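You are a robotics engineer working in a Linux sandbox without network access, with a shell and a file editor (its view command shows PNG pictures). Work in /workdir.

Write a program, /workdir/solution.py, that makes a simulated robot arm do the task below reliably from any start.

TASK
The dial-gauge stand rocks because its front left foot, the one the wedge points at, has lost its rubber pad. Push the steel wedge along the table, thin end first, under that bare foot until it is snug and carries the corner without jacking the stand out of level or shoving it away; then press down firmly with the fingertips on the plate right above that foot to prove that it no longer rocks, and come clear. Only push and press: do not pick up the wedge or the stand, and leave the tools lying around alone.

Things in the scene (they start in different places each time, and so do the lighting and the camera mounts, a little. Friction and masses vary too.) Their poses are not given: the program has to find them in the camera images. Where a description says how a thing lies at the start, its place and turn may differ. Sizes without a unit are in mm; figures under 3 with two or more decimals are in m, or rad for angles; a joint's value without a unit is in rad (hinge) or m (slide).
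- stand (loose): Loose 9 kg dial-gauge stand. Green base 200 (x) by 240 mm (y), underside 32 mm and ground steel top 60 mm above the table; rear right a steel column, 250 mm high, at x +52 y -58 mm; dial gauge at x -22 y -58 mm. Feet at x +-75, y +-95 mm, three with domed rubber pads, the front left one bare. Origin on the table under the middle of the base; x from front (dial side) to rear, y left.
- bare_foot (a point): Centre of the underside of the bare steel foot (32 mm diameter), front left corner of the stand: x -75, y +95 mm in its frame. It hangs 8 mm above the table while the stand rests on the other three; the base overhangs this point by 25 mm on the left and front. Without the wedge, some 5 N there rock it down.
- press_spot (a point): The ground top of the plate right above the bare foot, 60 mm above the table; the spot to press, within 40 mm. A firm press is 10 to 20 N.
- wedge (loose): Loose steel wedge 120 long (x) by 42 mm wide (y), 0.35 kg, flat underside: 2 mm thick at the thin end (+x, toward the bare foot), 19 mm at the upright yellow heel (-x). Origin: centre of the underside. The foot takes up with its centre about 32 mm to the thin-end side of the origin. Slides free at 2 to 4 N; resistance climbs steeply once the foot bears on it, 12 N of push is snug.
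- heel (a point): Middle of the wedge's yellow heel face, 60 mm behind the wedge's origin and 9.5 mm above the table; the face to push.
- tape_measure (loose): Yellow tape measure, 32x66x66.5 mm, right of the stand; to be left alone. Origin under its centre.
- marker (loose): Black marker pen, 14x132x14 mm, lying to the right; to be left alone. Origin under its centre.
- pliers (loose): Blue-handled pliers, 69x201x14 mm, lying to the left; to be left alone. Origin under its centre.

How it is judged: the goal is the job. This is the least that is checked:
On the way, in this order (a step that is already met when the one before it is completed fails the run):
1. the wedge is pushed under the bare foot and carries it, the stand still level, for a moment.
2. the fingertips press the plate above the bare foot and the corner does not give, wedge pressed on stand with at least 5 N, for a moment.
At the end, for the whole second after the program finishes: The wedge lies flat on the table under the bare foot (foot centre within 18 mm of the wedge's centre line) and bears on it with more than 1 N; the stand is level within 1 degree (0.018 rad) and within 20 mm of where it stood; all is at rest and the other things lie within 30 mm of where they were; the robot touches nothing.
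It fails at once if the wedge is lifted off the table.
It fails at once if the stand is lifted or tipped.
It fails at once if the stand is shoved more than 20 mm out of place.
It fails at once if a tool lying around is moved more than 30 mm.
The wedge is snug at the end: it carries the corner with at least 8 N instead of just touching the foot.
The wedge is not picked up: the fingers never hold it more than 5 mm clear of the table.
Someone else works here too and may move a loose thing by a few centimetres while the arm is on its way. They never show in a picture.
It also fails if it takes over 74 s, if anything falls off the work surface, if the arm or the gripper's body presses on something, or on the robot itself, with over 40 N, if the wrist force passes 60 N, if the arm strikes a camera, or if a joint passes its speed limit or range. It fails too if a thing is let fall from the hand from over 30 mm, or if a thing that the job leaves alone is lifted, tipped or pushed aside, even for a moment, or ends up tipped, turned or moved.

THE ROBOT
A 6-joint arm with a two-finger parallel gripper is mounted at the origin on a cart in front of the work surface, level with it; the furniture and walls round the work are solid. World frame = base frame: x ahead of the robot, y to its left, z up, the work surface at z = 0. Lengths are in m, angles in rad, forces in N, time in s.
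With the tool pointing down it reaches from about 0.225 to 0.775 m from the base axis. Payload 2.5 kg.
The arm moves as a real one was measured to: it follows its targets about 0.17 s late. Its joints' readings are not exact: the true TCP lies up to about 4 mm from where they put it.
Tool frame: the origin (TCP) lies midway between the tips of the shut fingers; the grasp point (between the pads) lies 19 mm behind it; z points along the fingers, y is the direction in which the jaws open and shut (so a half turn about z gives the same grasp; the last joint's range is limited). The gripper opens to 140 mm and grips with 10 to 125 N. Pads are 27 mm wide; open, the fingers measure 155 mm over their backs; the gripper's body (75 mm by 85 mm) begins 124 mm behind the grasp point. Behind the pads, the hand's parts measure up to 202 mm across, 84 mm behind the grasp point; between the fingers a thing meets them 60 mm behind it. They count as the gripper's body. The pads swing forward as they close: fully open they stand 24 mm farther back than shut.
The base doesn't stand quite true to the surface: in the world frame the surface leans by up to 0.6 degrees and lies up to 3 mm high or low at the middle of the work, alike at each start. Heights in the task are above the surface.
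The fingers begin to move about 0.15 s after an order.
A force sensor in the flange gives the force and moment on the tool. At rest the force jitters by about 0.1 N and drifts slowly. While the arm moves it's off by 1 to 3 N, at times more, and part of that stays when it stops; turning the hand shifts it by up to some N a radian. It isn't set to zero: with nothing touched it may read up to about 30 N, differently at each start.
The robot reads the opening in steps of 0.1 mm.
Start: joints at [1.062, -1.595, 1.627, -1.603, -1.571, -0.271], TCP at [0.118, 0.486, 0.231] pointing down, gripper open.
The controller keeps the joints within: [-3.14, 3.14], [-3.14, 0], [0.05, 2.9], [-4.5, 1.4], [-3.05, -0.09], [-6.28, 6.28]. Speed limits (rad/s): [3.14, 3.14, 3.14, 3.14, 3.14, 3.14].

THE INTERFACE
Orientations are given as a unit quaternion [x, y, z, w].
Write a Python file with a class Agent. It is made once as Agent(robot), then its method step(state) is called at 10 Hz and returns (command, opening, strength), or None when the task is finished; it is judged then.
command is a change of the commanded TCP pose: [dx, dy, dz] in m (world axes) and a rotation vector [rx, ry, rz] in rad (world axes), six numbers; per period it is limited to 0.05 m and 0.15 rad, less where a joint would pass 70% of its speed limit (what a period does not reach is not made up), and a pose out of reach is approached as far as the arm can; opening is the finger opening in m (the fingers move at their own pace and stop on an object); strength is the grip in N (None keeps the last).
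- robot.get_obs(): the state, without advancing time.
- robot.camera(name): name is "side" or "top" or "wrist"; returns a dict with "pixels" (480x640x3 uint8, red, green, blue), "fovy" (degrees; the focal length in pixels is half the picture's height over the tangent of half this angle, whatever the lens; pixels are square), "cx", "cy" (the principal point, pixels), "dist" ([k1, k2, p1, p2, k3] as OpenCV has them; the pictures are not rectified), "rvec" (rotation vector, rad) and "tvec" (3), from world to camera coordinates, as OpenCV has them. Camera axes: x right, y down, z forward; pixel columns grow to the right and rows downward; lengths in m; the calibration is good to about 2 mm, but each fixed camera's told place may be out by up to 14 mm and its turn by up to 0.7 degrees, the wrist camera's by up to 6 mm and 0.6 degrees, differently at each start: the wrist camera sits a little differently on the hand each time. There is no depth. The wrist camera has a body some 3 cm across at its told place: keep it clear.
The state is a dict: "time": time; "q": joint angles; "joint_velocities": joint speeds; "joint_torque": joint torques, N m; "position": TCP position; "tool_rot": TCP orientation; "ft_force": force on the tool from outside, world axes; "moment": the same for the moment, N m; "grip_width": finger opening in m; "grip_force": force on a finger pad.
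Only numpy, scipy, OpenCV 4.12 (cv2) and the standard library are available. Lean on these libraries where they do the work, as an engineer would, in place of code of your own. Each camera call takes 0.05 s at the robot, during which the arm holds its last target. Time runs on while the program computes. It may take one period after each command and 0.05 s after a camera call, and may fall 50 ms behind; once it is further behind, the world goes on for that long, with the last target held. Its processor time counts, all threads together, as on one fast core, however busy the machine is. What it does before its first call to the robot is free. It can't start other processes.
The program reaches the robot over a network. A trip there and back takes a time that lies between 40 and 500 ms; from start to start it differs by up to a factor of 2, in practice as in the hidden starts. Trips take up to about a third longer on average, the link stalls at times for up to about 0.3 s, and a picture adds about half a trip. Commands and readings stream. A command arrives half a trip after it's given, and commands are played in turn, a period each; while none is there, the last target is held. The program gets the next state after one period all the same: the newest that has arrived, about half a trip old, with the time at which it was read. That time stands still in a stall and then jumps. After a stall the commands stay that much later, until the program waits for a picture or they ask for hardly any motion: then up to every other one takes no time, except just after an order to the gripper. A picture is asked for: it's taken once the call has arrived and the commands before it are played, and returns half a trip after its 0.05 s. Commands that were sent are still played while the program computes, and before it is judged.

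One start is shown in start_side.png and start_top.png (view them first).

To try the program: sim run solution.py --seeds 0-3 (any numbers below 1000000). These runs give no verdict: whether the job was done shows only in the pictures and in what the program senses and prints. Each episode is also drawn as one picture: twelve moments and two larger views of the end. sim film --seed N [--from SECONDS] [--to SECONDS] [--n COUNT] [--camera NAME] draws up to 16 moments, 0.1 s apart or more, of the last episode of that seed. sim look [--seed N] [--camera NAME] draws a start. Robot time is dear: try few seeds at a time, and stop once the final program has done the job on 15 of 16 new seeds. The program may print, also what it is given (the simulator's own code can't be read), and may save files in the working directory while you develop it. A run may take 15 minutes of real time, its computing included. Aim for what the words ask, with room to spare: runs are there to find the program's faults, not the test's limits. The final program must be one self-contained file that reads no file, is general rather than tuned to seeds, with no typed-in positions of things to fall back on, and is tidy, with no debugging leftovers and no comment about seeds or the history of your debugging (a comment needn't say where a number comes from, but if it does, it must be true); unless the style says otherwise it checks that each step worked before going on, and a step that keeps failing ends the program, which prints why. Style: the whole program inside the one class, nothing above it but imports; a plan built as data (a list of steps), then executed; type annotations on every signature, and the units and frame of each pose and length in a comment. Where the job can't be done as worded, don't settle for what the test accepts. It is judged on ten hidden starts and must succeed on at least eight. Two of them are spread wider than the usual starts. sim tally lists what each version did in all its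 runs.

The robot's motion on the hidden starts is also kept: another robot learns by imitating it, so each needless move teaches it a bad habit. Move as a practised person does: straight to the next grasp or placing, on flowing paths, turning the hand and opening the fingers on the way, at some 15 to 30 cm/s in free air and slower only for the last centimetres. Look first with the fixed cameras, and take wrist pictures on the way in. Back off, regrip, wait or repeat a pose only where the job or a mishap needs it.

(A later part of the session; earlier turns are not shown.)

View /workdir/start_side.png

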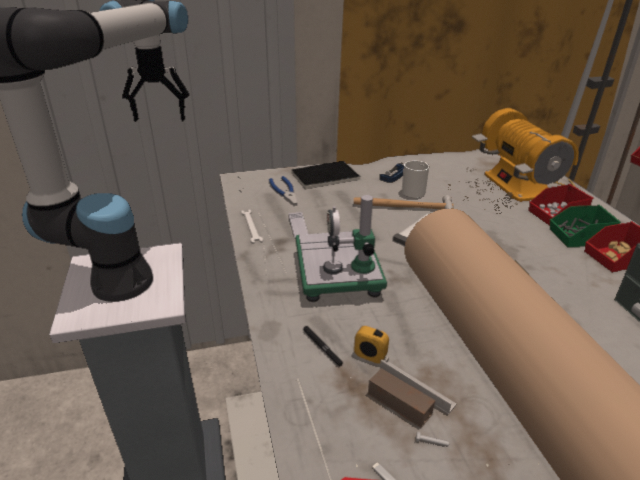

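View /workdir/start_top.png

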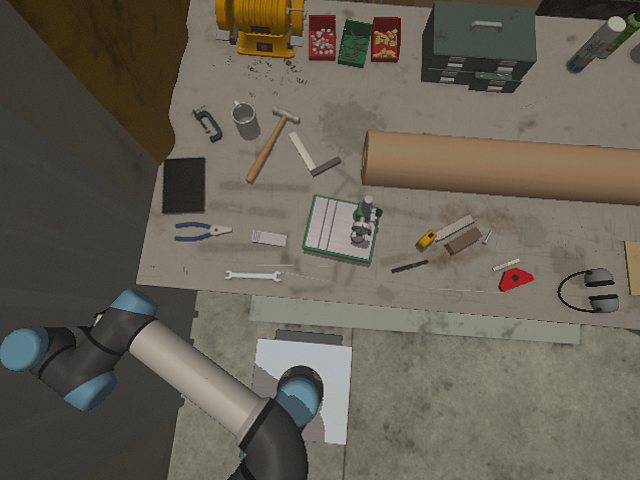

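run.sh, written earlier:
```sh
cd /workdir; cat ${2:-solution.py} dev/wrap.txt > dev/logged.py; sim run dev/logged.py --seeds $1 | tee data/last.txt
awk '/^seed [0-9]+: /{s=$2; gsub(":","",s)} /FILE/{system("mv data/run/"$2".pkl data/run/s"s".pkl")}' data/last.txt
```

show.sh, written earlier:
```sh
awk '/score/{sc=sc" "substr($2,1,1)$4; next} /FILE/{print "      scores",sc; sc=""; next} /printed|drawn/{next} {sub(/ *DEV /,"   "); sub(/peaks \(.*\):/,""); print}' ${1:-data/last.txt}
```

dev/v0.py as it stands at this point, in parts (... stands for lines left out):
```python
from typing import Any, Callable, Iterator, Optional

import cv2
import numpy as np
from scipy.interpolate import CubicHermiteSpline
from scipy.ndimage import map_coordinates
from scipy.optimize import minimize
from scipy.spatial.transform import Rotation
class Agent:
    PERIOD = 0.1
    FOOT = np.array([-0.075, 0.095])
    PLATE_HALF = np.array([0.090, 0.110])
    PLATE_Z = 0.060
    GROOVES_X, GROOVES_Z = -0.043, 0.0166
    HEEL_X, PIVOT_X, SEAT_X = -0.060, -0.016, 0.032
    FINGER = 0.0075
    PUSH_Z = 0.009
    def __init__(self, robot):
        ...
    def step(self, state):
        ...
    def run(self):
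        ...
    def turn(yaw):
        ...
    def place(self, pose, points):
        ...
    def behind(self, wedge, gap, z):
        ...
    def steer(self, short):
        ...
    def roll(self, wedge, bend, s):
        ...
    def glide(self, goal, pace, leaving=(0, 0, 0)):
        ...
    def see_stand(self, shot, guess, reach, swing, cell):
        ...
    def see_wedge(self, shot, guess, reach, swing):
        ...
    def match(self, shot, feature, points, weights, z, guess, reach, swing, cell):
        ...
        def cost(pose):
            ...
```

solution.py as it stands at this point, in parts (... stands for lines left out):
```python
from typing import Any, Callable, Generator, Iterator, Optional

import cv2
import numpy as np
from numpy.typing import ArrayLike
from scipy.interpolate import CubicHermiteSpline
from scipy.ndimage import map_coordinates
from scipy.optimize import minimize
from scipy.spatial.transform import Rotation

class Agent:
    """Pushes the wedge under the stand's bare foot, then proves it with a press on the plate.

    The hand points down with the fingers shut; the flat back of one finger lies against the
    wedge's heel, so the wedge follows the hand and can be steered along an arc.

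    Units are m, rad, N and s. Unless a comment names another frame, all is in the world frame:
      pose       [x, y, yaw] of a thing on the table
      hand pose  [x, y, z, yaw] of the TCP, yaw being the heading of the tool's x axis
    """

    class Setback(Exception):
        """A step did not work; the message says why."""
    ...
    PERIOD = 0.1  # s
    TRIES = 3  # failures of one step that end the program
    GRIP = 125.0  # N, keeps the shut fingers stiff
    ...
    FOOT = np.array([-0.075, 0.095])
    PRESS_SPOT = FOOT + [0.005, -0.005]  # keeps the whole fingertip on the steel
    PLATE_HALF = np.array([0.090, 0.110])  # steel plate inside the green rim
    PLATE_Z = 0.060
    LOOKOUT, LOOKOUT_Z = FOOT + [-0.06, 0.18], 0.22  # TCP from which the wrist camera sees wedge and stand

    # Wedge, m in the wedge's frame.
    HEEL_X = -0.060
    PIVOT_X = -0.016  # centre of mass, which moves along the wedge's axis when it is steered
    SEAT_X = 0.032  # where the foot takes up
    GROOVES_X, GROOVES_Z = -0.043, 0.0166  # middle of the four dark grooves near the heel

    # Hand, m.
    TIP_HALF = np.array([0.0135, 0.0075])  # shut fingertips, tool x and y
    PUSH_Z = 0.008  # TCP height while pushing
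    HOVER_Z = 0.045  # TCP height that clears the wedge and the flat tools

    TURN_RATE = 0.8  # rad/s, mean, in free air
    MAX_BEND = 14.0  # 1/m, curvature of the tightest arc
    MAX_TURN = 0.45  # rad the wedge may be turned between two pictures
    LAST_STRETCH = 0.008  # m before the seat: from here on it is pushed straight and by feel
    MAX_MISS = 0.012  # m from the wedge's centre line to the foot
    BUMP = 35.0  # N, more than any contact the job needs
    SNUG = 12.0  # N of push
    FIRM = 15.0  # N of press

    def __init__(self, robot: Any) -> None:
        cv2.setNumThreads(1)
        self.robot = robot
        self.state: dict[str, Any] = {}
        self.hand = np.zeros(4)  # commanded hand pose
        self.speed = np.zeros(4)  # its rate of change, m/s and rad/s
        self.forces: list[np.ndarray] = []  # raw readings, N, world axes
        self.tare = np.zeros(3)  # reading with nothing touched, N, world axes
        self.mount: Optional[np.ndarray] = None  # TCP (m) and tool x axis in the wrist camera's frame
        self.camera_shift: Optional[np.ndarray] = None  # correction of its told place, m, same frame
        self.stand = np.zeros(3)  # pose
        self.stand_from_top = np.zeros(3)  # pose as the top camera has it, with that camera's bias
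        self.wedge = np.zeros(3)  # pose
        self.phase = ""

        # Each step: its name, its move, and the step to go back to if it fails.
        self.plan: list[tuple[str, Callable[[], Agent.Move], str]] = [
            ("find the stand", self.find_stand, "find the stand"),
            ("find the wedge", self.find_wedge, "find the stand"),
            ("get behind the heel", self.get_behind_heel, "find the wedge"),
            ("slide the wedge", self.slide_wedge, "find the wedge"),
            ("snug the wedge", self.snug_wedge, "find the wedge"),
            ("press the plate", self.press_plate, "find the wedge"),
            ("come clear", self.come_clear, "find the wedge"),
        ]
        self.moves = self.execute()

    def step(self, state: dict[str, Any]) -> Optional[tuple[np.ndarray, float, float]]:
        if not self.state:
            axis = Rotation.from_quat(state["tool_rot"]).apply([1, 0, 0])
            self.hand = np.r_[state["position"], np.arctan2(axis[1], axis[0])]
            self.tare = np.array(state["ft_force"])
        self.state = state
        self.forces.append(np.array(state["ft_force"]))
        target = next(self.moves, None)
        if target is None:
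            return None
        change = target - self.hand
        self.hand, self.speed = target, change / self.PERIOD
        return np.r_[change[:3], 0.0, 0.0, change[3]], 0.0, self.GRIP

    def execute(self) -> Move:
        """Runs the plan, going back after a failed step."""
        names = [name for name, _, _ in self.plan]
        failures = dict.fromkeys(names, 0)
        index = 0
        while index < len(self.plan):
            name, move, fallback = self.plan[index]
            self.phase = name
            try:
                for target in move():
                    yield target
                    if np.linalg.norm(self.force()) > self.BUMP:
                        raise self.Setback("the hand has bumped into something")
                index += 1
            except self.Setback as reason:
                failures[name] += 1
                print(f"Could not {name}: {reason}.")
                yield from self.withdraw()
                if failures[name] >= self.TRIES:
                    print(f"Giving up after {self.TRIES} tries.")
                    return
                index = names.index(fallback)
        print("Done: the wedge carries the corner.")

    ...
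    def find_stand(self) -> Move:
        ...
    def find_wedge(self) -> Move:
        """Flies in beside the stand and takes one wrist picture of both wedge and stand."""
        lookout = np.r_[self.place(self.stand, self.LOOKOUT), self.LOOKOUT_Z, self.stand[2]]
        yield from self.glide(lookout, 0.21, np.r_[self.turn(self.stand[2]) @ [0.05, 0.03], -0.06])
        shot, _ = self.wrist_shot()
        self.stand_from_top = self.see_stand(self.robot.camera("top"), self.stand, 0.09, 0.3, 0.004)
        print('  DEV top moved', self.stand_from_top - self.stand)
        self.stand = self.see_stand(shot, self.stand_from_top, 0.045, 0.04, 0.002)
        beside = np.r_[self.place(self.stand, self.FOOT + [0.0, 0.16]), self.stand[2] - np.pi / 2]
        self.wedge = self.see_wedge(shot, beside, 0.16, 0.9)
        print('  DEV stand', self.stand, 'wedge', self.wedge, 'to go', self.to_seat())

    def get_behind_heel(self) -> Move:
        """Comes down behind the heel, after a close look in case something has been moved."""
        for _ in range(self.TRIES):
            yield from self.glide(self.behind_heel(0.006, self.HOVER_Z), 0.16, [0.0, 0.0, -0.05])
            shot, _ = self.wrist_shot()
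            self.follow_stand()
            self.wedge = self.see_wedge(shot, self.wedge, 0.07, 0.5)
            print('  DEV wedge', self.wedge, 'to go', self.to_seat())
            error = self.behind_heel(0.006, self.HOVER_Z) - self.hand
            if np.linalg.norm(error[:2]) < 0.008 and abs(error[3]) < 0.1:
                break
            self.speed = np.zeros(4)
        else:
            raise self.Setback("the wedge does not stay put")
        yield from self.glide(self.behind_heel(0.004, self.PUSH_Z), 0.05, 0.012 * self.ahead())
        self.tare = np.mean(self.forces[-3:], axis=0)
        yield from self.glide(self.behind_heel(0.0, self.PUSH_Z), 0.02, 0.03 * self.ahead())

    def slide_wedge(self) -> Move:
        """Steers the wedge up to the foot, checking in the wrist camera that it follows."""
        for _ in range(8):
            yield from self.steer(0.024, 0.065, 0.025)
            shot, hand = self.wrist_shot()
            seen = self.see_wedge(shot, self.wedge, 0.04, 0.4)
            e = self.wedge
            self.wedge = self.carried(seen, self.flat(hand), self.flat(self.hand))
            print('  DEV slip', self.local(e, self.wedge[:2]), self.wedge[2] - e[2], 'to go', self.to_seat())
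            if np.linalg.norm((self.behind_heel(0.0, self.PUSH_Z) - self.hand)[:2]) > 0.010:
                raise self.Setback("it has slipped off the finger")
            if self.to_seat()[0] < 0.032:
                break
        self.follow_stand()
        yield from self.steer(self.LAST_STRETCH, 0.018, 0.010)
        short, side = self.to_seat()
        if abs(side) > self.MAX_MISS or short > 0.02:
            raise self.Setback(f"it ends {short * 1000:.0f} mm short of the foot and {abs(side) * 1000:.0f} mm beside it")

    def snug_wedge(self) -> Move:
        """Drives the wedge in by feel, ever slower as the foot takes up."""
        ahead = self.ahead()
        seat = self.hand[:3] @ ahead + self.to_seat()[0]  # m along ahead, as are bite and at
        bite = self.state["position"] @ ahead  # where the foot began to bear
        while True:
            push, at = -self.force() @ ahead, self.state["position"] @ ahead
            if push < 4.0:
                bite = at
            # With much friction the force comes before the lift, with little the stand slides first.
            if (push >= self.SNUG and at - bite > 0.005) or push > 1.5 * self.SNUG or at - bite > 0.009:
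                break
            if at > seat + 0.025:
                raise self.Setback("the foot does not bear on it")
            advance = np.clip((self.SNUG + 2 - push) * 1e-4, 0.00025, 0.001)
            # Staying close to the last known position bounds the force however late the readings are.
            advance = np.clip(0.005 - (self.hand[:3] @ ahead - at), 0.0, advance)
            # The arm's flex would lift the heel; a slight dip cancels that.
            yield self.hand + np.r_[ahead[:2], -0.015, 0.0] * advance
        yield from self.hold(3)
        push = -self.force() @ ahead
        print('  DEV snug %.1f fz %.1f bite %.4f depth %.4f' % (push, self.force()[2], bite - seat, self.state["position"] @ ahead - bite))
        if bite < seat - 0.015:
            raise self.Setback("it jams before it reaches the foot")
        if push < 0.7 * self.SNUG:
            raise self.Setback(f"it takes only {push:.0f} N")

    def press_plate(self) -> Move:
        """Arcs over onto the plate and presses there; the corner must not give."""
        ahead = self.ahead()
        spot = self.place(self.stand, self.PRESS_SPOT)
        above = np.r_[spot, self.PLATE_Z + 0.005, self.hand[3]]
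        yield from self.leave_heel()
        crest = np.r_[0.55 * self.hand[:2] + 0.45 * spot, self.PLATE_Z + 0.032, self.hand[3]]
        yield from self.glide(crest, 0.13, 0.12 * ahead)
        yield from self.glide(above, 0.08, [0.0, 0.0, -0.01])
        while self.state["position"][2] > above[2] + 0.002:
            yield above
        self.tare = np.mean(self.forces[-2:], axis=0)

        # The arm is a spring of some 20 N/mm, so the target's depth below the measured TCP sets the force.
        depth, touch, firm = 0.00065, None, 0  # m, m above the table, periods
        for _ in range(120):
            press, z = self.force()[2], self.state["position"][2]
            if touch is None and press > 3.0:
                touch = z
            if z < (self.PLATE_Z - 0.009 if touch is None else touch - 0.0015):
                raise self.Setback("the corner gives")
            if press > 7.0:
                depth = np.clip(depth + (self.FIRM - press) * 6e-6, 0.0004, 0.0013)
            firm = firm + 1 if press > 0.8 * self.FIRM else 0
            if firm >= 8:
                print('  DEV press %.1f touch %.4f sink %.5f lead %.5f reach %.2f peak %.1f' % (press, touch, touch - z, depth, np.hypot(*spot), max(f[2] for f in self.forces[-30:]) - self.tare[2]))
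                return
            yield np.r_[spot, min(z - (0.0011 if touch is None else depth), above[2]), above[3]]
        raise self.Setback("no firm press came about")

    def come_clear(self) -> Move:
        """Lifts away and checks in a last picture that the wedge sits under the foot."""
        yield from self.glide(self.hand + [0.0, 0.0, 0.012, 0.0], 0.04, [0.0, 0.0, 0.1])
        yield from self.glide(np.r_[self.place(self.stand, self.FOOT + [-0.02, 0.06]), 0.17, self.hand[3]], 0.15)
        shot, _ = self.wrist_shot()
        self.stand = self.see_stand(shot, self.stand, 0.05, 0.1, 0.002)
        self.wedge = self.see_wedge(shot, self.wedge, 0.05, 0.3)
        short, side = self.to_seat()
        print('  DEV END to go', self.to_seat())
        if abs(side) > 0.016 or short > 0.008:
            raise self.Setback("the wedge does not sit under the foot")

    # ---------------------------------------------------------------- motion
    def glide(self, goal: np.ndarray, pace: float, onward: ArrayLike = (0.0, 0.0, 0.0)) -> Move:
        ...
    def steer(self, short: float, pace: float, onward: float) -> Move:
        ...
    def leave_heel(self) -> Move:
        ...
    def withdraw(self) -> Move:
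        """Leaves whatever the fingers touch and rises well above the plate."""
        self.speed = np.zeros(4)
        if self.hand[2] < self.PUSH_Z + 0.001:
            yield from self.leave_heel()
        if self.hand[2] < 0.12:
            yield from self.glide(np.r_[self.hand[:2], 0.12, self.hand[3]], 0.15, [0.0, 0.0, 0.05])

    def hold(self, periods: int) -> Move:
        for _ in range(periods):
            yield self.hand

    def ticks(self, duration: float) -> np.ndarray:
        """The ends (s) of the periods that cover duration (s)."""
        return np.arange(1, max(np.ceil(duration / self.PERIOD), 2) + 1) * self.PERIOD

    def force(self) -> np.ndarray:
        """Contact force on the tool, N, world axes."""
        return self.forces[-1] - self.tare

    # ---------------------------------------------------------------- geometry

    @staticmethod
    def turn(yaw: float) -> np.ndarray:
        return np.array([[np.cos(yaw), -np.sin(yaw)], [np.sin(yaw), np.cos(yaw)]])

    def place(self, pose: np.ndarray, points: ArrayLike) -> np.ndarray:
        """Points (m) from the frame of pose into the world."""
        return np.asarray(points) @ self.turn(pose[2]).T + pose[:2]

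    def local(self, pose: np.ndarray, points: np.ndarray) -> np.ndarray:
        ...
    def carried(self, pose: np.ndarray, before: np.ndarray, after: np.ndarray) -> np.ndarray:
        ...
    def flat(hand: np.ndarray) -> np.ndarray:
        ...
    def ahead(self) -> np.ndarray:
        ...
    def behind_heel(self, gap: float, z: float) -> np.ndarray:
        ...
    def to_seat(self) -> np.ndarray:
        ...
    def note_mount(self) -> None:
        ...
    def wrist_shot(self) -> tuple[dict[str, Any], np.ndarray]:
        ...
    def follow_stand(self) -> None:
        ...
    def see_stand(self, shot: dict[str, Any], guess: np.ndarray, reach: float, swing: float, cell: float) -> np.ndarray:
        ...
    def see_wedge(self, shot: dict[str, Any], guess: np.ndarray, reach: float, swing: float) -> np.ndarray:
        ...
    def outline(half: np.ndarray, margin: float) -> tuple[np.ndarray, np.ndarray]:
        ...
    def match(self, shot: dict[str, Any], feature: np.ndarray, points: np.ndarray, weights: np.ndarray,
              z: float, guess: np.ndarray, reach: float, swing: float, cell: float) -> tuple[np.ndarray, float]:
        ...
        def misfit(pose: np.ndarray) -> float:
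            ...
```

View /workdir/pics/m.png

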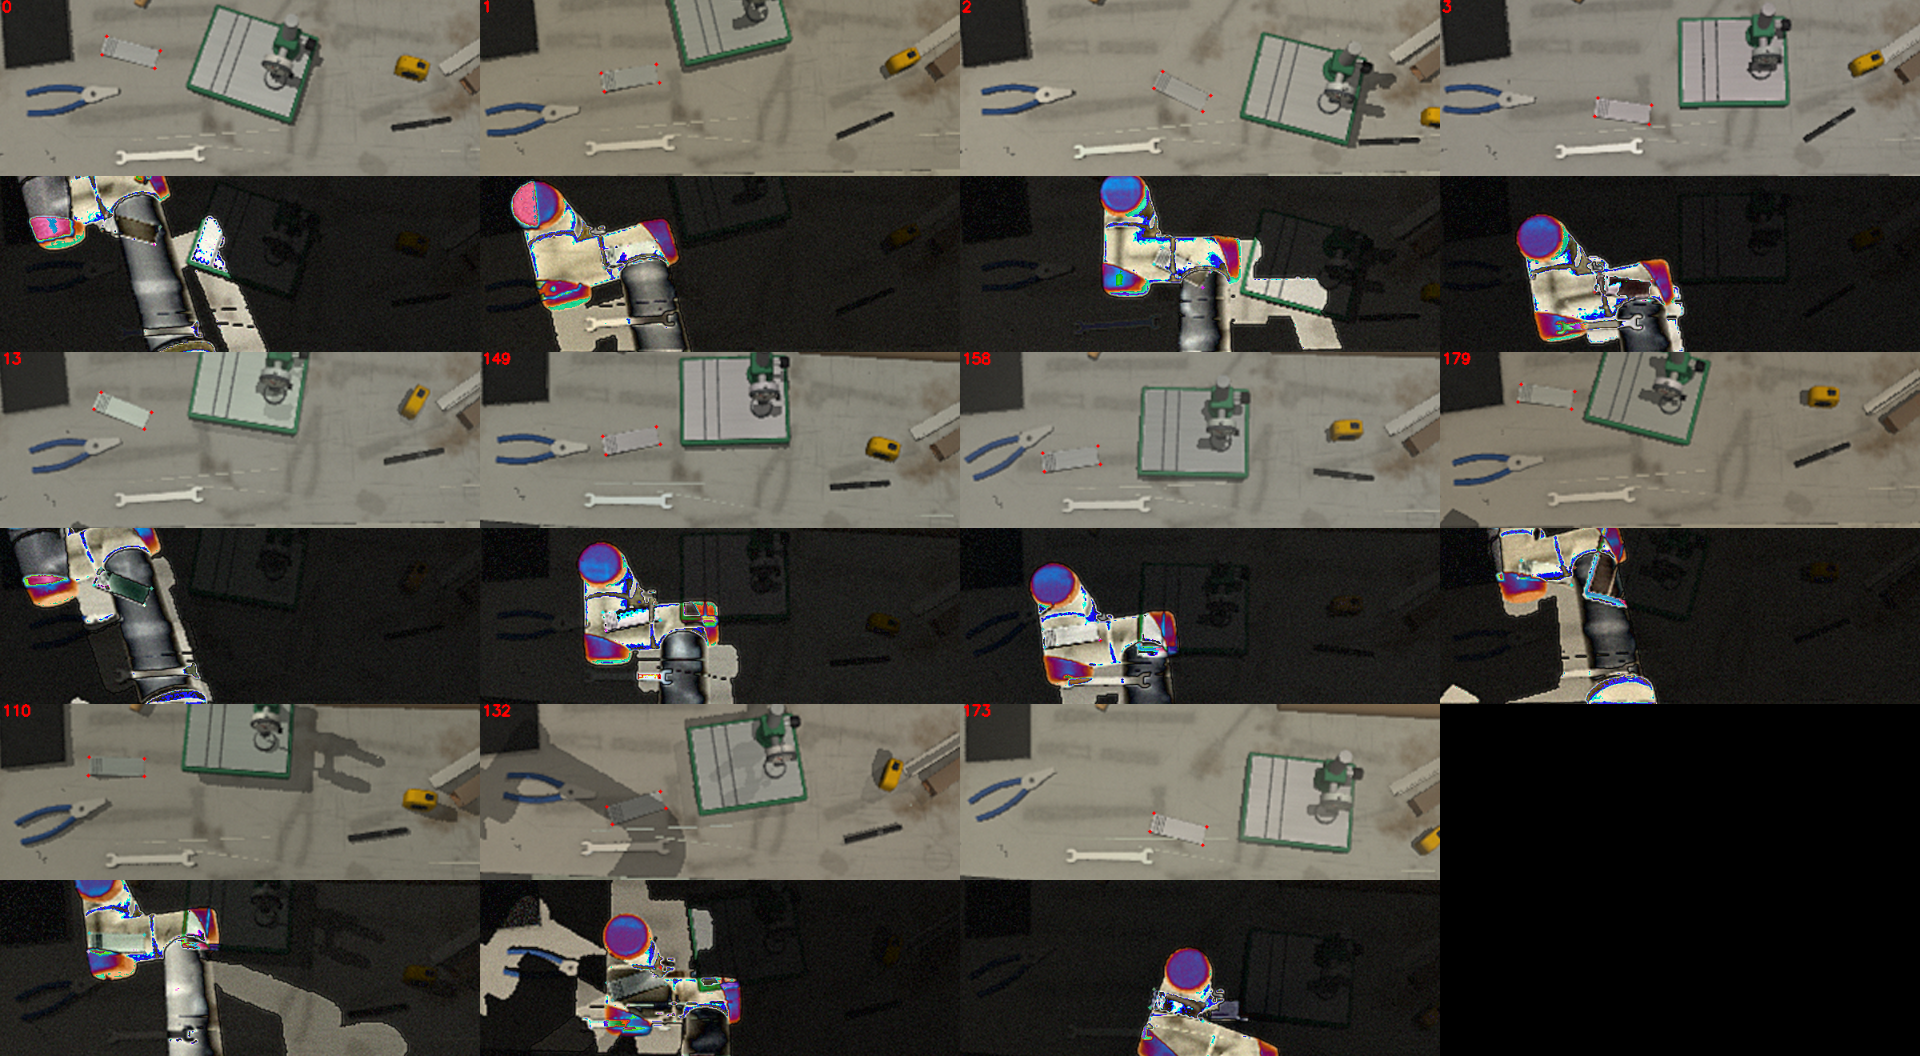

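```bash
cd /workdir; python3 - <<'E'
s=open('solution.py').read()
def rep(a,b):
    global s
    assert s.count(a)==1,a
    s=s.replace(a,b)
rep('''        self.follow_stand()
        yield from self.steer(self.LAST''','''        yield from self.steer(self.LAST''')
rep('''  # where the foot began to bear
''','''  # where the foot began to bear
        self.tare[2] = np.mean(self.forces[-5:], axis=0)[2]
''')
rep('''            # The arm's flex would lift the heel; a slight dip cancels that.
            yield self.hand + np.r_[ahead[:2], -0.015, 0.0] * advance
''','''            # Giving way up and down keeps the flexing arm from lifting the heel or weighing on it.
            z = np.clip(self.hand[2] + 1e-5 * self.force()[2], self.PUSH_Z - 0.001, self.PUSH_Z + 0.001)
            yield np.r_[self.hand[:2] + advance * ahead[:2], z, self.hand[3]]
''')
rep("if self.hand[2] < self.PUSH_Z + 0.001:","if self.hand[2] < self.PUSH_Z + 0.002:")
rep("np.array([0.0135, 0.0075])  # shut fingertips, tool x and y","np.array([0.0115, 0.0075])  # half sizes of the shut fingertips along tool x and y")
rep('''        while self.state["position"][2] > above[2] + 0.002:
            yield above
''','''        for _ in range(15):
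            if self.state["position"][2] < above[2] + 0.002:
                break
            yield above
''')
rep("self.glide(crest, 0.13, 0.12 * ahead)","self.glide(crest, 0.15, 0.13 * ahead)")
rep("self.glide(above, 0.08,","self.glide(above, 0.09,")
open('solution.py','w').write(s)
E
cp solution.py dev/keep.py; cat >> dev/keep.py <<'E'
_A=Agent
class Agent(_A):
    def __init__(s,r):
        _A.__init__(s,r); s.plan=s.plan[:5]+[("a",s.a,"a")]+s.plan[5:]+[("b",s.b,"b")]
    def pic(s,tag):
        yield from s.hold(5)
        shot,_=s.wrist_shot(); w=s.see_wedge(shot,s.w0,.01,.05); st=s.see_stand(shot,s.stand,.01,.02,.001)
        print('KEEP',tag,s.local(s.w0,w[:2])*1e3,s.local(s.w0,s.place(st,s.FOOT))*1e3)
    def a(s):
        s.w0=s.wedge.copy(); s.h0=s.hand.copy(); s.h1=s.hand-np.r_[.007*s.ahead(),0]
        yield from s.pic('loaded')
        yield from s.glide(s.h1,.025)
        yield from s.pic('released')
    def b(s):
        yield from s.glide(s.h1+[0,0,.04,0],.12); yield from s.glide(s.h1,.05)
        yield from s.pic('pressed')
        yield from s.hold(30)
        yield from s.pic('later')
        s.tare=np.mean(s.forces[-4:],axis=0); a=np.r_[s.turn(s.w0[2])[:,0],0]; o=[]
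        for i in range(30):
            yield s.hand+np.r_[a*.0003,0]; o.append((round(float((s.state['position']-s.h0[:3])@a*1e3),1),round(float(-s.force()@a),1)))
        print('KEEP repush',o[10:])
        yield from s.withdraw()
E
bash dev/run.sh 173,179 dev/keep.py >/dev/null; bash dev/show.sh | grep -E "seed|wrist_N|snug|KEEP|press|SIDE|Could|END"
cp solution.py dev/fault.py; cat >> dev/fault.py <<'E'
_A=Agent
class Agent(_A):
    nw=0; ns=0
    def find_wedge(s):
        yield from _A.find_wedge(s)
        s.nw+=1
        if s.nw==1:   # as if both had lain elsewhere at the first look
            s.wedge=s.wedge+[.03,.025,.2]
            d=np.array([-.025,.02,.06]); s.stand=s.stand+d; s.stand_from_top=s.stand_from_top+d
    def snug_wedge(s):
        s.ns+=1
        if s.ns==1: yield from s.hold(2)   # leave it loose: the press must notice
        else: yield from _A.snug_wedge(s)
E
bash dev/run.sh 13 dev/fault.py >/dev/null; bash dev/show.sh
```

```text
seed 173: ran (30.93 s)
   {'wrist_N': 19.81, 'joint_speed': 0.31}
   snug 13.1 fz 2.8 bite -0.0033 depth 0.0073
    KEEP loaded [ 5.5802 -0.5082] [39.4522  1.6382]
    KEEP released [ 5.2306 -0.946 ] [38.876   1.6887]
   press 17.4 touch 0.0586 sink 0.00022 lead 0.00061 reach 0.44 peak 17.7
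   END to go [-0.0031  0.0016]
    KEEP pressed [ 5.2816 -0.9882] [38.978   1.6343]
    KEEP later [ 5.2873 -0.9645] [38.9703  1.6488]
    KEEP repush [(-4.4, -0.2), (-4.1, 0.3), (-3.8, -0.1), (-3.5, 0.3), (-3.2, 0.3), (-2.9, 0.3), (-2.6, 0.5), (-2.4, 1.3), (-2.3, 3.0), (-2.2, 4.2), (-2.1, 5.3), (-2.0, 7.8), (-1.9, 8.5), (-1.8, 11.2), (-1.6, 12.0), (-1.5, 13.4), (-1.2, 13.9), (-1.0, 14.0), (-0.7, 14.6), (-0.5, 15.4)]
   SIDE foot moved [ 0.0004 -0.0002] -0.0015445741955814399
seed 179: ran (30.68 s)
   {'wrist_N': 16.53, 'joint_speed': 0.21}
   snug 13.2 fz -3.0 bite -0.0021 depth 0.0078
    KEEP loaded [13.1595 -0.4091] [41.0706  1.3078]
    KEEP released [12.7638 -0.5213] [40.6145  1.2232]
   press 14.3 touch 0.0591 sink 0.00019 lead 0.00084 reach 0.57 peak 14.4
   END to go [-0.0031  0.0031]
    KEEP pressed [12.7888 -0.7069] [40.7045  1.3018]
    KEEP later [12.8   -0.623] [40.6557  1.3011]
    KEEP repush [(-4.4, 0.3), (-4.1, 0.3), (-3.9, 0.4), (-3.5, 0.6), (-3.2, 0.5), (-2.9, 0.2), (-2.6, 0.4), (-2.5, 2.4), (-2.4, 4.2), (-2.3, 6.3), (-2.2, 7.8), (-2.1, 9.1), (-2.0, 10.7), (-1.9, 12.1), (-1.7, 13.0), (-1.4, 13.8), (-1.2, 14.0), (-0.9, 14.0), (-0.7, 14.5), (-0.4, 14.6)]
   SIDE foot moved [-0.     -0.0002] 0.0007933774877976751
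seed 13: ran (32.16 s)
   {'wrist_N': 17.99, 'joint_speed': 0.34}
   tips [ 0.0007 -0.0028] 0.93
   top moved [-0.0001  0.0001 -0.0009]
   stand [ 0.5936  0.0002 -0.1918] wedge [ 0.5471  0.2859 -1.9553] to go [0.1366 0.0585]
   stand shift [ 0.0315 -0.0165]
   wedge [ 0.5454  0.2864 -1.9605] to go [0.136  0.0612]
   stand shift [-0.0001 -0.    ]
   wedge [ 0.5454  0.2865 -1.9576] to go [0.1363 0.0608]
   bend 3.52 length 0.125
   slip [ 0.0008 -0.0003] -0.031453889090945486 to go [0.0229 0.0056]
   bend 5.80 length 0.015
   press 15.8 touch 0.0585 sink 0.00068 lead 0.00082 reach 0.55 peak 15.8
   END to go [ 0.0089 -0.0017]
    Could not come clear: the wedge does not sit under the foot.
   top moved [0.0149 0.0053 0.0018]
   stand [ 0.5937  0.0002 -0.192 ] wedge [ 0.5337  0.1473 -1.4353] to go [ 0.0078 -0.0008]
   stand shift [0.0004 0.0003]
   wedge [ 0.5341  0.1476 -1.4316] to go [ 0.008  -0.0014]
   bend -14.00 length -0.015
   slip [0.0031 0.0001] -0.004164379384214101 to go [ 0.005  -0.0014]
   bend -14.00 length -0.001
   snug 14.4 fz 0.2 bite -0.0012 depth 0.0080
   press 15.2 touch 0.0593 sink 0.00018 lead 0.00075 reach 0.55 peak 15.2
   END to go [-0.0027 -0.0014]
    Done: the wedge carries the corner.
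   SIDE foot moved [-0.     -0.0002] -5.39543065430359e-05
      scores  s0.59 s0.58 s0.27 w0.58 s0.58 w0.57 s0.58 w0.58 w0.52 s0.52 w0.58 s0.59 s0.28 w0.53 s0.46 w0.57 w0.54 s0.52 w0.59 s0.44 s0.44
1 run
```

```bash
cd /workdir; python3 - <<'E'
s=open('solution.py').read()
def rep(a,b):
    global s
    assert s.count(a)==1,a
    s=s.replace(a,b)
s=''.join(l for l in s.splitlines(True) if 'DEV' not in l and 'self.phase' not in l and l.strip()!='e = self.wedge')
rep("from typing import Any, Callable, Generator, Iterator, Optional","from typing import Any, Callable, Iterator, Optional")
rep('''            if touch is None and press > 3.0:
                touch = z
            if z < (self.PLATE_Z - 0.009 if touch is None else touch - 0.0015):
                raise self.Setback("the corner gives")
''','''            if press < 3.0:
                touch = None
            elif touch is None:
                touch = z
            elif touch - z > self.MAX_SINK:
                raise self.Setback("the corner gives")
            if z < self.PLATE_Z - 0.010:
                raise self.Setback("the plate is not there")
''')
rep('''            if firm >= 8:
''','''            if firm >= 8:
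                print(f"Pressed with {press:.1f} N; the fingertips sank {(touch - z) * 1000:.2f} mm.")
''')
rep("# m, m above the table, periods","# m; TCP height at first contact, m; periods of firm press")
rep('''            raise self.Setback(f"it takes only {push:.0f} N")
''','''            raise self.Setback(f"it takes only {push:.0f} N")
        print(f"Snug at {push:.1f} N, {(at - bite) * 1000:.1f} mm after the foot took up.")
''')
rep('''            raise self.Setback("the wedge does not sit under the foot")
''','''            raise self.Setback("the wedge does not sit under the foot")
        print(f"The foot is {abs(side) * 1000:.1f} mm from the wedge's centre line.")
''')
rep('("come clear", self.come_clear','("come clear and check", self.come_clear')
rep("if abs(side) > 0.016 or short > 0.008:","if abs(side) > self.MAX_MISS + 0.004 or short > self.LAST_STRETCH:")
a=s.index("    TURN_RATE ="); b=s.index("    def __init__")
s=s[:a]+'''    TURN_RATE = 0.8  # rad/s, mean, in free air

    # Steering.
    MAX_BEND = 14.0  # 1/m, curvature of the tightest arc
    MAX_TURN = 0.45  # rad the wedge may be turned between two pictures
    LAST_STRETCH = 0.008  # m before the seat: from here on the wedge is pushed straight and by feel
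    MAX_MISS = 0.012  # m from the wedge's centre line to the foot

    # Contact.
    SNUG = 12.0  # N of push
    FIRM = 15.0  # N of press
    BUMP = 35.0  # N, more than any contact the job needs
    MAX_SINK = 0.00055  # m the fingertips may sink under the press, their own flex included

'''+s[b:]
rep('''  # TCP height that clears the wedge and the flat tools

''','''  # TCP height that clears the wedge and the flat tools
''')
rep("    # Hand, m.\n","    # Hand; lengths in m.\n")
rep('''    Units are m, rad, N and s. Unless''','''    Units are m, rad, N and s, also in bare numbers. Unless''')
rep('''np.ndarray, float, float]]:
''','''np.ndarray, float, float]]:
        """Turns the plan's next hand pose into a command; the fingers stay shut throughout."""
''')
rep('''    def hold(self, periods: int) -> Move:
''','''    def hold(self, periods: int) -> Move:
        """Keeps the commanded pose while the arm catches up."""
''')
rep('''    def turn(yaw: float) -> np.ndarray:
''','''    def turn(yaw: float) -> np.ndarray:
        """The 2D rotation by yaw (rad)."""
''')
rep('''        spot = self.place(self.stand, self.PRESS_SPOT)
        above = np.r_[spot, self.PLATE_Z + 0.005, self.hand[3]]
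''','''        spot = self.place(self.stand, self.PRESS_SPOT)  # m
        above = np.r_[spot, self.PLATE_Z + 0.005, self.hand[3]]  # hand pose, as is crest
''')
rep('''self.LOOKOUT_Z, self.stand[2]]
''','''self.LOOKOUT_Z, self.stand[2]]  # hand pose
''')
rep('''        beside = np.r_''','''        # Pose: on the stand's left, pointing at the foot.
        beside = np.r_''')
open('solution.py','w').write(s)
E
cat solution.py; awk 'length>120' solution.py
```

```text
from typing import Any, Callable, Iterator, Optional

import cv2
import numpy as np
from numpy.typing import ArrayLike
from scipy.interpolate import CubicHermiteSpline
from scipy.ndimage import map_coordinates
from scipy.optimize import minimize
from scipy.spatial.transform import Rotation


class Agent:
    """Pushes the wedge under the stand's bare foot, then proves it with a press on the plate.

    The hand points down with the fingers shut; the flat back of one finger lies against the
    wedge's heel, so the wedge follows the hand and can be steered along an arc.

    Units are m, rad, N and s, also in bare numbers. Unless a comment names another frame, all is in the world frame:
      pose       [x, y, yaw] of a thing on the table
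      hand pose  [x, y, z, yaw] of the TCP, yaw being the heading of the tool's x axis
    """

    class Setback(Exception):
        """A step did not work; the message says why."""

    # A move yields one hand pose per period.
    Move = Iterator[np.ndarray]

    PERIOD = 0.1  # s
    TRIES = 3  # failures of one step that end the program
    GRIP = 125.0  # N, keeps the shut fingers stiff

    # Stand, m in the stand's frame.
    FOOT = np.array([-0.075, 0.095])
    PRESS_SPOT = FOOT + [0.005, -0.005]  # keeps the whole fingertip on the steel
    PLATE_HALF = np.array([0.090, 0.110])  # steel plate inside the green rim
    PLATE_Z = 0.060
    LOOKOUT, LOOKOUT_Z = FOOT + [-0.06, 0.18], 0.22  # TCP from which the wrist camera sees wedge and stand

    # Wedge, m in the wedge's frame.
    HEEL_X = -0.060
    PIVOT_X = -0.016  # centre of mass, which moves along the wedge's axis when it is steered
    SEAT_X = 0.032  # where the foot takes up
    GROOVES_X, GROOVES_Z = -0.043, 0.0166  # middle of the four dark grooves near the heel

    # Hand; lengths in m.
    TIP_HALF = np.array([0.0115, 0.0075])  # half sizes of the shut fingertips along tool x and y
    PUSH_Z = 0.008  # TCP height while pushing
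    HOVER_Z = 0.045  # TCP height that clears the wedge and the flat tools
    TURN_RATE = 0.8  # rad/s, mean, in free air

    # Steering.
    MAX_BEND = 14.0  # 1/m, curvature of the tightest arc
    MAX_TURN = 0.45  # rad the wedge may be turned between two pictures
    LAST_STRETCH = 0.008  # m before the seat: from here on the wedge is pushed straight and by feel
    MAX_MISS = 0.012  # m from the wedge's centre line to the foot

    # Contact.
    SNUG = 12.0  # N of push
    FIRM = 15.0  # N of press
    BUMP = 35.0  # N, more than any contact the job needs
    MAX_SINK = 0.00055  # m the fingertips may sink under the press, their own flex included

    def __init__(self, robot: Any) -> None:
        cv2.setNumThreads(1)
        self.robot = robot
        self.state: dict[str, Any] = {}
        self.hand = np.zeros(4)  # commanded hand pose
        self.speed = np.zeros(4)  # its rate of change, m/s and rad/s
        self.forces: list[np.ndarray] = []  # raw readings, N, world axes
        self.tare = np.zeros(3)  # reading with nothing touched, N, world axes
        self.mount: Optional[np.ndarray] = None  # TCP (m) and tool x axis in the wrist camera's frame
        self.camera_shift: Optional[np.ndarray] = None  # correction of its told place, m, same frame
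        self.stand = np.zeros(3)  # pose
        self.stand_from_top = np.zeros(3)  # pose as the top camera has it, with that camera's bias
        self.wedge = np.zeros(3)  # pose

        # Each step: its name, its move, and the step to go back to if it fails.
        self.plan: list[tuple[str, Callable[[], Agent.Move], str]] = [
            ("find the stand", self.find_stand, "find the stand"),
            ("find the wedge", self.find_wedge, "find the stand"),
            ("get behind the heel", self.get_behind_heel, "find the wedge"),
            ("slide the wedge", self.slide_wedge, "find the wedge"),
            ("snug the wedge", self.snug_wedge, "find the wedge"),
            ("press the plate", self.press_plate, "find the wedge"),
            ("come clear and check", self.come_clear, "find the wedge"),
        ]
        self.moves = self.execute()

    def step(self, state: dict[str, Any]) -> Optional[tuple[np.ndarray, float, float]]:
        """Turns the plan's next hand pose into a command; the fingers stay shut throughout."""
        if not self.state:
            axis = Rotation.from_quat(state["tool_rot"]).apply([1, 0, 0])
            self.hand = np.r_[state["position"], np.arctan2(axis[1], axis[0])]
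            self.tare = np.array(state["ft_force"])
        self.state = state
        self.forces.append(np.array(state["ft_force"]))
        target = next(self.moves, None)
        if target is None:
            return None
        change = target - self.hand
        self.hand, self.speed = target, change / self.PERIOD
        return np.r_[change[:3], 0.0, 0.0, change[3]], 0.0, self.GRIP

    def execute(self) -> Move:
        """Runs the plan, going back after a failed step."""
        names = [name for name, _, _ in self.plan]
        failures = dict.fromkeys(names, 0)
        index = 0
        while index < len(self.plan):
            name, move, fallback = self.plan[index]
            try:
                for target in move():
                    yield target
                    if np.linalg.norm(self.force()) > self.BUMP:
                        raise self.Setback("the hand has bumped into something")
                index += 1
            except self.Setback as reason:
                failures[name] += 1
                print(f"Could not {name}: {reason}.")
                yield from self.withdraw()
                if failures[name] >= self.TRIES:
                    print(f"Giving up after {self.TRIES} tries.")
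                    return
                index = names.index(fallback)
        print("Done: the wedge carries the corner.")

    # ---------------------------------------------------------------- steps

    def find_stand(self) -> Move:
        """Finds the stand with the top camera."""
        if self.mount is None:
            self.note_mount()
        anywhere = np.array([0.5, 0.0, 0.0])  # pose: the middle of the arm's reach, facing the robot
        self.stand = self.see_stand(self.robot.camera("top"), anywhere, 0.35, 1.0, 0.004)
        yield from ()

    def find_wedge(self) -> Move:
        """Flies in beside the stand and takes one wrist picture of both wedge and stand."""
        lookout = np.r_[self.place(self.stand, self.LOOKOUT), self.LOOKOUT_Z, self.stand[2]]  # hand pose
        yield from self.glide(lookout, 0.21, np.r_[self.turn(self.stand[2]) @ [0.05, 0.03], -0.06])
        shot, _ = self.wrist_shot()
        self.stand_from_top = self.see_stand(self.robot.camera("top"), self.stand, 0.09, 0.3, 0.004)
        self.stand = self.see_stand(shot, self.stand_from_top, 0.045, 0.04, 0.002)
        # Pose: on the stand's left, pointing at the foot.
        beside = np.r_[self.place(self.stand, self.FOOT + [0.0, 0.16]), self.stand[2] - np.pi / 2]
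        self.wedge = self.see_wedge(shot, beside, 0.16, 0.9)

    def get_behind_heel(self) -> Move:
        """Comes down behind the heel, after a close look in case something has been moved."""
        for _ in range(self.TRIES):
            yield from self.glide(self.behind_heel(0.006, self.HOVER_Z), 0.16, [0.0, 0.0, -0.05])
            shot, _ = self.wrist_shot()
            self.follow_stand()
            self.wedge = self.see_wedge(shot, self.wedge, 0.07, 0.5)
            error = self.behind_heel(0.006, self.HOVER_Z) - self.hand
            if np.linalg.norm(error[:2]) < 0.008 and abs(error[3]) < 0.1:
                break
            self.speed = np.zeros(4)
        else:
            raise self.Setback("the wedge does not stay put")
        yield from self.glide(self.behind_heel(0.004, self.PUSH_Z), 0.05, 0.012 * self.ahead())
        self.tare = np.mean(self.forces[-3:], axis=0)
        yield from self.glide(self.behind_heel(0.0, self.PUSH_Z), 0.02, 0.03 * self.ahead())

    def slide_wedge(self) -> Move:
        """Steers the wedge up to the foot, checking in the wrist camera that it follows."""
        for _ in range(8):
            yield from self.steer(0.024, 0.065, 0.025)
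            shot, hand = self.wrist_shot()
            seen = self.see_wedge(shot, self.wedge, 0.04, 0.4)
            self.wedge = self.carried(seen, self.flat(hand), self.flat(self.hand))
            if np.linalg.norm((self.behind_heel(0.0, self.PUSH_Z) - self.hand)[:2]) > 0.010:
                raise self.Setback("it has slipped off the finger")
            if self.to_seat()[0] < 0.032:
                break
        yield from self.steer(self.LAST_STRETCH, 0.018, 0.010)
        short, side = self.to_seat()
        if abs(side) > self.MAX_MISS or short > 0.02:
            raise self.Setback(f"it ends {short * 1000:.0f} mm short of the foot and {abs(side) * 1000:.0f} mm beside it")

    def snug_wedge(self) -> Move:
        """Drives the wedge in by feel, ever slower as the foot takes up."""
        ahead = self.ahead()
        seat = self.hand[:3] @ ahead + self.to_seat()[0]  # m along ahead, as are bite and at
        bite = self.state["position"] @ ahead  # where the foot began to bear
        self.tare[2] = np.mean(self.forces[-5:], axis=0)[2]
        while True:
            push, at = -self.force() @ ahead, self.state["position"] @ ahead
            if push < 4.0:
                bite = at
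            # With much friction the force comes before the lift, with little the stand slides first.
            if (push >= self.SNUG and at - bite > 0.005) or push > 1.5 * self.SNUG or at - bite > 0.009:
                break
            if at > seat + 0.025:
                raise self.Setback("the foot does not bear on it")
            advance = np.clip((self.SNUG + 2 - push) * 1e-4, 0.00025, 0.001)
            # Staying close to the last known position bounds the force however late the readings are.
            advance = np.clip(0.005 - (self.hand[:3] @ ahead - at), 0.0, advance)
            # Giving way up and down keeps the flexing arm from lifting the heel or weighing on it.
            z = np.clip(self.hand[2] + 1e-5 * self.force()[2], self.PUSH_Z - 0.001, self.PUSH_Z + 0.001)
            yield np.r_[self.hand[:2] + advance * ahead[:2], z, self.hand[3]]
        yield from self.hold(3)
        push = -self.force() @ ahead
        if bite < seat - 0.015:
            raise self.Setback("it jams before it reaches the foot")
        if push < 0.7 * self.SNUG:
            raise self.Setback(f"it takes only {push:.0f} N")
        print(f"Snug at {push:.1f} N, {(at - bite) * 1000:.1f} mm after the foot took up.")

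    def press_plate(self) -> Move:
        """Arcs over onto the plate and presses there; the corner must not give."""
        ahead = self.ahead()
        spot = self.place(self.stand, self.PRESS_SPOT)  # m
        above = np.r_[spot, self.PLATE_Z + 0.005, self.hand[3]]  # hand pose, as is crest
        yield from self.leave_heel()
        crest = np.r_[0.55 * self.hand[:2] + 0.45 * spot, self.PLATE_Z + 0.032, self.hand[3]]
        yield from self.glide(crest, 0.15, 0.13 * ahead)
        yield from self.glide(above, 0.09, [0.0, 0.0, -0.01])
        for _ in range(15):
            if self.state["position"][2] < above[2] + 0.002:
                break
            yield above
        self.tare = np.mean(self.forces[-2:], axis=0)

        # The arm is a spring of some 20 N/mm, so the target's depth below the measured TCP sets the force.
        depth, touch, firm = 0.00065, None, 0  # m; TCP height at first contact, m; periods of firm press
        for _ in range(120):
            press, z = self.force()[2], self.state["position"][2]
            if press < 3.0:
                touch = None
            elif touch is None:
                touch = z
            elif touch - z > self.MAX_SINK:
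                raise self.Setback("the corner gives")
            if z < self.PLATE_Z - 0.010:
                raise self.Setback("the plate is not there")
            if press > 7.0:
                depth = np.clip(depth + (self.FIRM - press) * 6e-6, 0.0004, 0.0013)
            firm = firm + 1 if press > 0.8 * self.FIRM else 0
            if firm >= 8:
                print(f"Pressed with {press:.1f} N; the fingertips sank {(touch - z) * 1000:.2f} mm.")
                return
            yield np.r_[spot, min(z - (0.0011 if touch is None else depth), above[2]), above[3]]
        raise self.Setback("no firm press came about")

    def come_clear(self) -> Move:
        """Lifts away and checks in a last picture that the wedge sits under the foot."""
        yield from self.glide(self.hand + [0.0, 0.0, 0.012, 0.0], 0.04, [0.0, 0.0, 0.1])
        yield from self.glide(np.r_[self.place(self.stand, self.FOOT + [-0.02, 0.06]), 0.17, self.hand[3]], 0.15)
        shot, _ = self.wrist_shot()
        self.stand = self.see_stand(shot, self.stand, 0.05, 0.1, 0.002)
        self.wedge = self.see_wedge(shot, self.wedge, 0.05, 0.3)
        short, side = self.to_seat()
        if abs(side) > self.MAX_MISS + 0.004 or short > self.LAST_STRETCH:
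            raise self.Setback("the wedge does not sit under the foot")
        print(f"The foot is {abs(side) * 1000:.1f} mm from the wedge's centre line.")

    # ---------------------------------------------------------------- motion

    def glide(self, goal: np.ndarray, pace: float, onward: ArrayLike = (0.0, 0.0, 0.0)) -> Move:
        """Curves to the hand pose goal at a mean pace (m/s), arriving with velocity onward (m/s)."""
        times = self.ticks(max(np.linalg.norm((goal - self.hand)[:3]) / pace,
                               abs(goal[3] - self.hand[3]) / self.TURN_RATE))
        yield from CubicHermiteSpline([0, times[-1]], [self.hand, goal], [self.speed, np.r_[onward, 0.0]])(times)

    def steer(self, short: float, pace: float, onward: float) -> Move:
        """Pushes the wedge along the arc that brings its seat to the foot, stopping short (m) of there.

        The mean pace and the final speed onward are in m/s. A sharp arc is cut off after MAX_TURN.
        """
        arm = self.SEAT_X - self.PIVOT_X  # m, as are aim, ahead and side: from the pivot, in the wedge's frame
        aim = arm + self.LAST_STRETCH
        ahead, side = self.to_seat() + [arm, 0.0]
        bend = 2 * side / max(ahead**2 + side**2 - aim**2, 1e-4)
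        bend = np.copysign(np.clip(abs(bend), 1e-3, self.MAX_BEND), bend)
        length = (np.arctan2(bend * ahead, 1 - bend * side) - np.arctan(bend * aim)) / bend + self.LAST_STRETCH - short
        if length * abs(bend) > self.MAX_TURN:
            length = min(length / 2, self.MAX_TURN / abs(bend))
        if length < 0.002:
            return
        times = self.ticks(max(length / pace, length * abs(bend) / 0.4))
        entry = min(np.linalg.norm(self.speed[:2]), 2 * length / times[-1])
        ends = [entry, min(onward, 2 * length / times[-1])]
        wedge, hand = self.wedge, self.flat(self.hand)
        centre = self.place(wedge, [self.PIVOT_X, 1 / bend])
        for travel in CubicHermiteSpline([0, times[-1]], [0, length], ends)(times):
            before, after = np.r_[centre, 0.0], np.r_[centre, bend * travel]
            self.wedge = self.carried(wedge, before, after)
            yield np.insert(self.carried(hand, before, after), 2, self.PUSH_Z)

    def leave_heel(self) -> Move:
        """Takes the load off the heel before rising, so that the finger does not drag it up."""
        ahead = self.ahead()
        yield from self.glide(self.hand + np.r_[-0.007 * ahead[:2], 0.002, 0.0], 0.025, [0, 0, 0.02] - 0.02 * ahead)

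    def withdraw(self) -> Move:
        """Leaves whatever the fingers touch and rises well above the plate."""
        self.speed = np.zeros(4)
        if self.hand[2] < self.PUSH_Z + 0.002:
            yield from self.leave_heel()
        if self.hand[2] < 0.12:
            yield from self.glide(np.r_[self.hand[:2], 0.12, self.hand[3]], 0.15, [0.0, 0.0, 0.05])

    def hold(self, periods: int) -> Move:
        """Keeps the commanded pose while the arm catches up."""
        for _ in range(periods):
            yield self.hand

    def ticks(self, duration: float) -> np.ndarray:
        """The ends (s) of the periods that cover duration (s)."""
        return np.arange(1, max(np.ceil(duration / self.PERIOD), 2) + 1) * self.PERIOD

    def force(self) -> np.ndarray:
        """Contact force on the tool, N, world axes."""
        return self.forces[-1] - self.tare

    # ---------------------------------------------------------------- geometry

    @staticmethod
    def turn(yaw: float) -> np.ndarray:
        """The 2D rotation by yaw (rad)."""
        return np.array([[np.cos(yaw), -np.sin(yaw)], [np.sin(yaw), np.cos(yaw)]])

    def place(self, pose: np.ndarray, points: ArrayLike) -> np.ndarray:
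        """Points (m) from the frame of pose into the world."""
        return np.asarray(points) @ self.turn(pose[2]).T + pose[:2]

    def local(self, pose: np.ndarray, points: np.ndarray) -> np.ndarray:
        """Points (m) from the world into the frame of pose."""
        return (points - pose[:2]) @ self.turn(pose[2])

    def carried(self, pose: np.ndarray, before: np.ndarray, after: np.ndarray) -> np.ndarray:
        """Where pose ends up if it rides on a frame that moves from pose before to pose after."""
        return np.r_[self.place(after, self.local(before, pose[:2])), pose[2] + after[2] - before[2]]

    @staticmethod
    def flat(hand: np.ndarray) -> np.ndarray:
        """A hand pose as a pose on the table."""
        return hand[[0, 1, 3]]

    def ahead(self) -> np.ndarray:
        """Unit vector along the wedge, toward its thin end."""
        return np.array([np.cos(self.wedge[2]), np.sin(self.wedge[2]), 0.0])

    def behind_heel(self, gap: float, z: float) -> np.ndarray:
        """Hand pose at height z (m) with a finger's back square to the heel and gap (m) from it."""
        tcp = self.place(self.wedge, [self.HEEL_X - self.TIP_HALF[1] - gap, 0.0])
        return np.r_[tcp, z, self.wedge[2] + np.pi / 2]

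    def to_seat(self) -> np.ndarray:
        """From the wedge's seat to the bare foot, m in the wedge's frame."""
        return self.local(self.wedge, self.place(self.stand, self.FOOT)) - [self.SEAT_X, 0.0]

    # ---------------------------------------------------------------- vision

    def note_mount(self) -> None:
        """Notes how the wrist camera is said to sit on the hand; the arm must be at rest."""
        shot = self.robot.camera("wrist")
        axis = np.r_[self.turn(self.hand[3])[:, 0], 0.0]
        self.mount = Rotation.from_rotvec(shot["rvec"]).apply([self.hand[:3], axis])
        self.mount[0] += shot["tvec"]

    def wrist_shot(self) -> tuple[dict[str, Any], np.ndarray]:
        """A wrist picture, its place corrected by the fingertips in it, and the hand pose it shows."""
        shot = dict(self.robot.camera("wrist"))
        to_camera = Rotation.from_rotvec(shot["rvec"])
        tcp, axis = to_camera.inv().apply([self.mount[0] - shot["tvec"], self.mount[1]])
        hand = np.r_[tcp, np.arctan2(axis[1], axis[0])]
        if self.camera_shift is None:
            value = shot["pixels"].max(axis=2).astype(np.float32) + 3
            finger = np.percentile(value[value.shape[0] * 2 // 3:], 40)  # the fingers fill most of the bottom third
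            black = np.clip(np.log(5 * finger / value), 0, 1)
            points, weights = self.outline(self.TIP_HALF, 0.002)
            near = points[:, 0] > 0.003  # the rest is hidden by the fingers themselves
            tips, score = self.match(shot, black, points[near], -weights[near] / near.mean(), tcp[2],
                                     self.flat(hand), 0.014, 0.0, 0.0007)
            if score > 0.6:
                self.camera_shift = to_camera.apply(np.r_[tips[:2] - tcp[:2], 0.0])
        if self.camera_shift is not None:
            shot["tvec"] = shot["tvec"] + self.camera_shift
        return shot, hand

    def follow_stand(self) -> None:
        """Applies to the stand's pose any shift that the top camera has seen since its last picture."""
        now = self.see_stand(self.robot.camera("top"), self.stand_from_top, 0.07, 0.25, 0.004)
        shift = self.place(now, self.FOOT) - self.place(self.stand_from_top, self.FOOT)
        if np.linalg.norm(shift) > 0.003:
            self.stand = self.stand + now - self.stand_from_top
            self.stand_from_top = now

    def see_stand(self, shot: dict[str, Any], guess: np.ndarray, reach: float, swing: float, cell: float) -> np.ndarray:
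        """The stand's pose, from the border between its green rim and its plate; arguments as in match."""
        red, green, blue = cv2.split(shot["pixels"].astype(np.float32))
        excess = np.minimum(green - red, green - (red + blue) / 2) / (green + 10)
        points, weights = self.outline(self.PLATE_HALF, 1.25 * cell)
        pose, score = self.match(shot, np.clip((excess - 0.07) / 0.18, 0, 1), points, weights, self.PLATE_Z, guess, reach, swing, cell)
        if score < 0.05:
            raise self.Setback("the stand is not to be seen")
        return pose

    def see_wedge(self, shot: dict[str, Any], guess: np.ndarray, reach: float, swing: float) -> np.ndarray:
        """The wedge's pose, from its grooves, which show in light and shade alike; arguments as in match."""
        grey = np.log(cv2.cvtColor(shot["pixels"], cv2.COLOR_RGB2GRAY).astype(np.float32) + 10)
        lines = np.clip(cv2.morphologyEx(grey, cv2.MORPH_BLACKHAT, np.ones((5, 5))) / 0.4, 0, 1)
        # Grooves 36 mm long and 6 mm apart, and the bare steel round them; m from their middle.
        x, y = np.meshgrid(np.arange(-4, 5) * 0.003, np.arange(-20.5, 21) * 0.001)
        groove = (np.arange(9) % 2 == 1) & (abs(y) < 0.018)
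        weights = np.where(groove, 1 / groove.sum(), -1 / (~groove).sum()).ravel()
        middle = np.r_[self.place(guess, [self.GROOVES_X, 0.0]), guess[2]]
        pose, score = self.match(shot, lines, np.c_[x.ravel(), y.ravel()], weights, self.GROOVES_Z, middle, reach, swing, 0.001)
        if score < 0.2:
            raise self.Setback("the wedge is not to be seen")
        return np.r_[self.place(pose, [-self.GROOVES_X, 0.0]), pose[2]]

    @staticmethod
    def outline(half: np.ndarray, margin: float) -> tuple[np.ndarray, np.ndarray]:
        """Points margin (m) outside (weight > 0) and inside (< 0) a rectangle of half sizes half (m)."""
        along = np.linspace(-1, 1, 70)
        points, weights = [], []
        for axis in (0, 1):
            for side in (-1, 1):
                for out in (-1, 1):
                    row = np.full((len(along), 2), side * (half[axis] + out * margin))
                    row[:, 1 - axis] = along * (half[1 - axis] - margin)
                    points.append(row)
                    weights.append(np.full(len(along), out / (4 * len(along))))
        return np.vstack(points), np.concatenate(weights)

    def match(self, shot: dict[str, Any], feature: np.ndarray, points: np.ndarray, weights: np.ndarray,
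              z: float, guess: np.ndarray, reach: float, swing: float, cell: float) -> tuple[np.ndarray, float]:
        """The pose at which a flat pattern best fits a feature image of shot, and its score (1 at most).

        The pattern is weighted points (m, its own frame) at height z (m). It is sought within reach (m)
        and swing (rad) of the pose guess, in a view from above with pixels of size cell (m).
        """
        radius = int(np.linalg.norm(points, axis=1).max() / cell) + 2
        half = radius + int(reach / cell)
        corner = guess[:2] - half * cell
        focal = feature.shape[0] / 2 / np.tan(np.radians(shot["fovy"]) / 2)
        lens = np.array([[focal, 0, shot["cx"]], [0, focal, shot["cy"]], [0, 0, 1]])
        grid = np.array([[cell, 0, corner[0]], [0, cell, corner[1]], [0, 0, z]])
        to_camera = Rotation.from_rotvec(shot["rvec"]).as_matrix() @ grid + np.outer(shot["tvec"], [0, 0, 1])
        maps = cv2.initUndistortRectifyMap(lens, np.asarray(shot["dist"]), np.linalg.inv(to_camera), np.eye(3),
                                           (2 * half + 1, 2 * half + 1), cv2.CV_32FC1)
        view = cv2.GaussianBlur(cv2.remap(feature, *maps, cv2.INTER_LINEAR), (0, 0), 0.8)

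        found = []
        for yaw in guess[2] + np.linspace(-swing, swing, 2 * int(np.ceil(swing * radius / 2)) + 1):
            template = np.zeros((2 * radius + 1, 2 * radius + 1), np.float32)
            cols, rows = np.rint(points @ self.turn(yaw).T / cell).astype(int).T + radius
            np.add.at(template, (rows, cols), weights)
            _, score, _, where = cv2.minMaxLoc(cv2.matchTemplate(view, template, cv2.TM_CCORR))
            found.append((score, *(corner + (np.array(where) + radius) * cell), yaw))
        start = np.array(max(found)[1:])

        def misfit(pose: np.ndarray) -> float:
            cols, rows = ((self.place(pose, points) - corner) / cell).T
            return -weights @ map_coordinates(view, [rows, cols], order=1)

        simplex = start + np.vstack([np.zeros(3), np.diag([cell, cell, 1 / radius])])
        fit = minimize(misfit, start, method="Nelder-Mead",
                       options={"initial_simplex": simplex, "xatol": 3e-4, "fatol": 1e-3})
        return fit.x, -fit.fun
            raise self.Setback(f"it ends {short * 1000:.0f} mm short of the foot and {abs(side) * 1000:.0f} mm beside it")
        pose, score = self.match(shot, np.clip((excess - 0.07) / 0.18, 0, 1), points, weights, self.PLATE_Z, guess, reach, swing, cell)
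        pose, score = self.match(shot, lines, np.c_[x.ravel(), y.ravel()], weights, self.GROOVES_Z, middle, reach, swing, 0.001)
```

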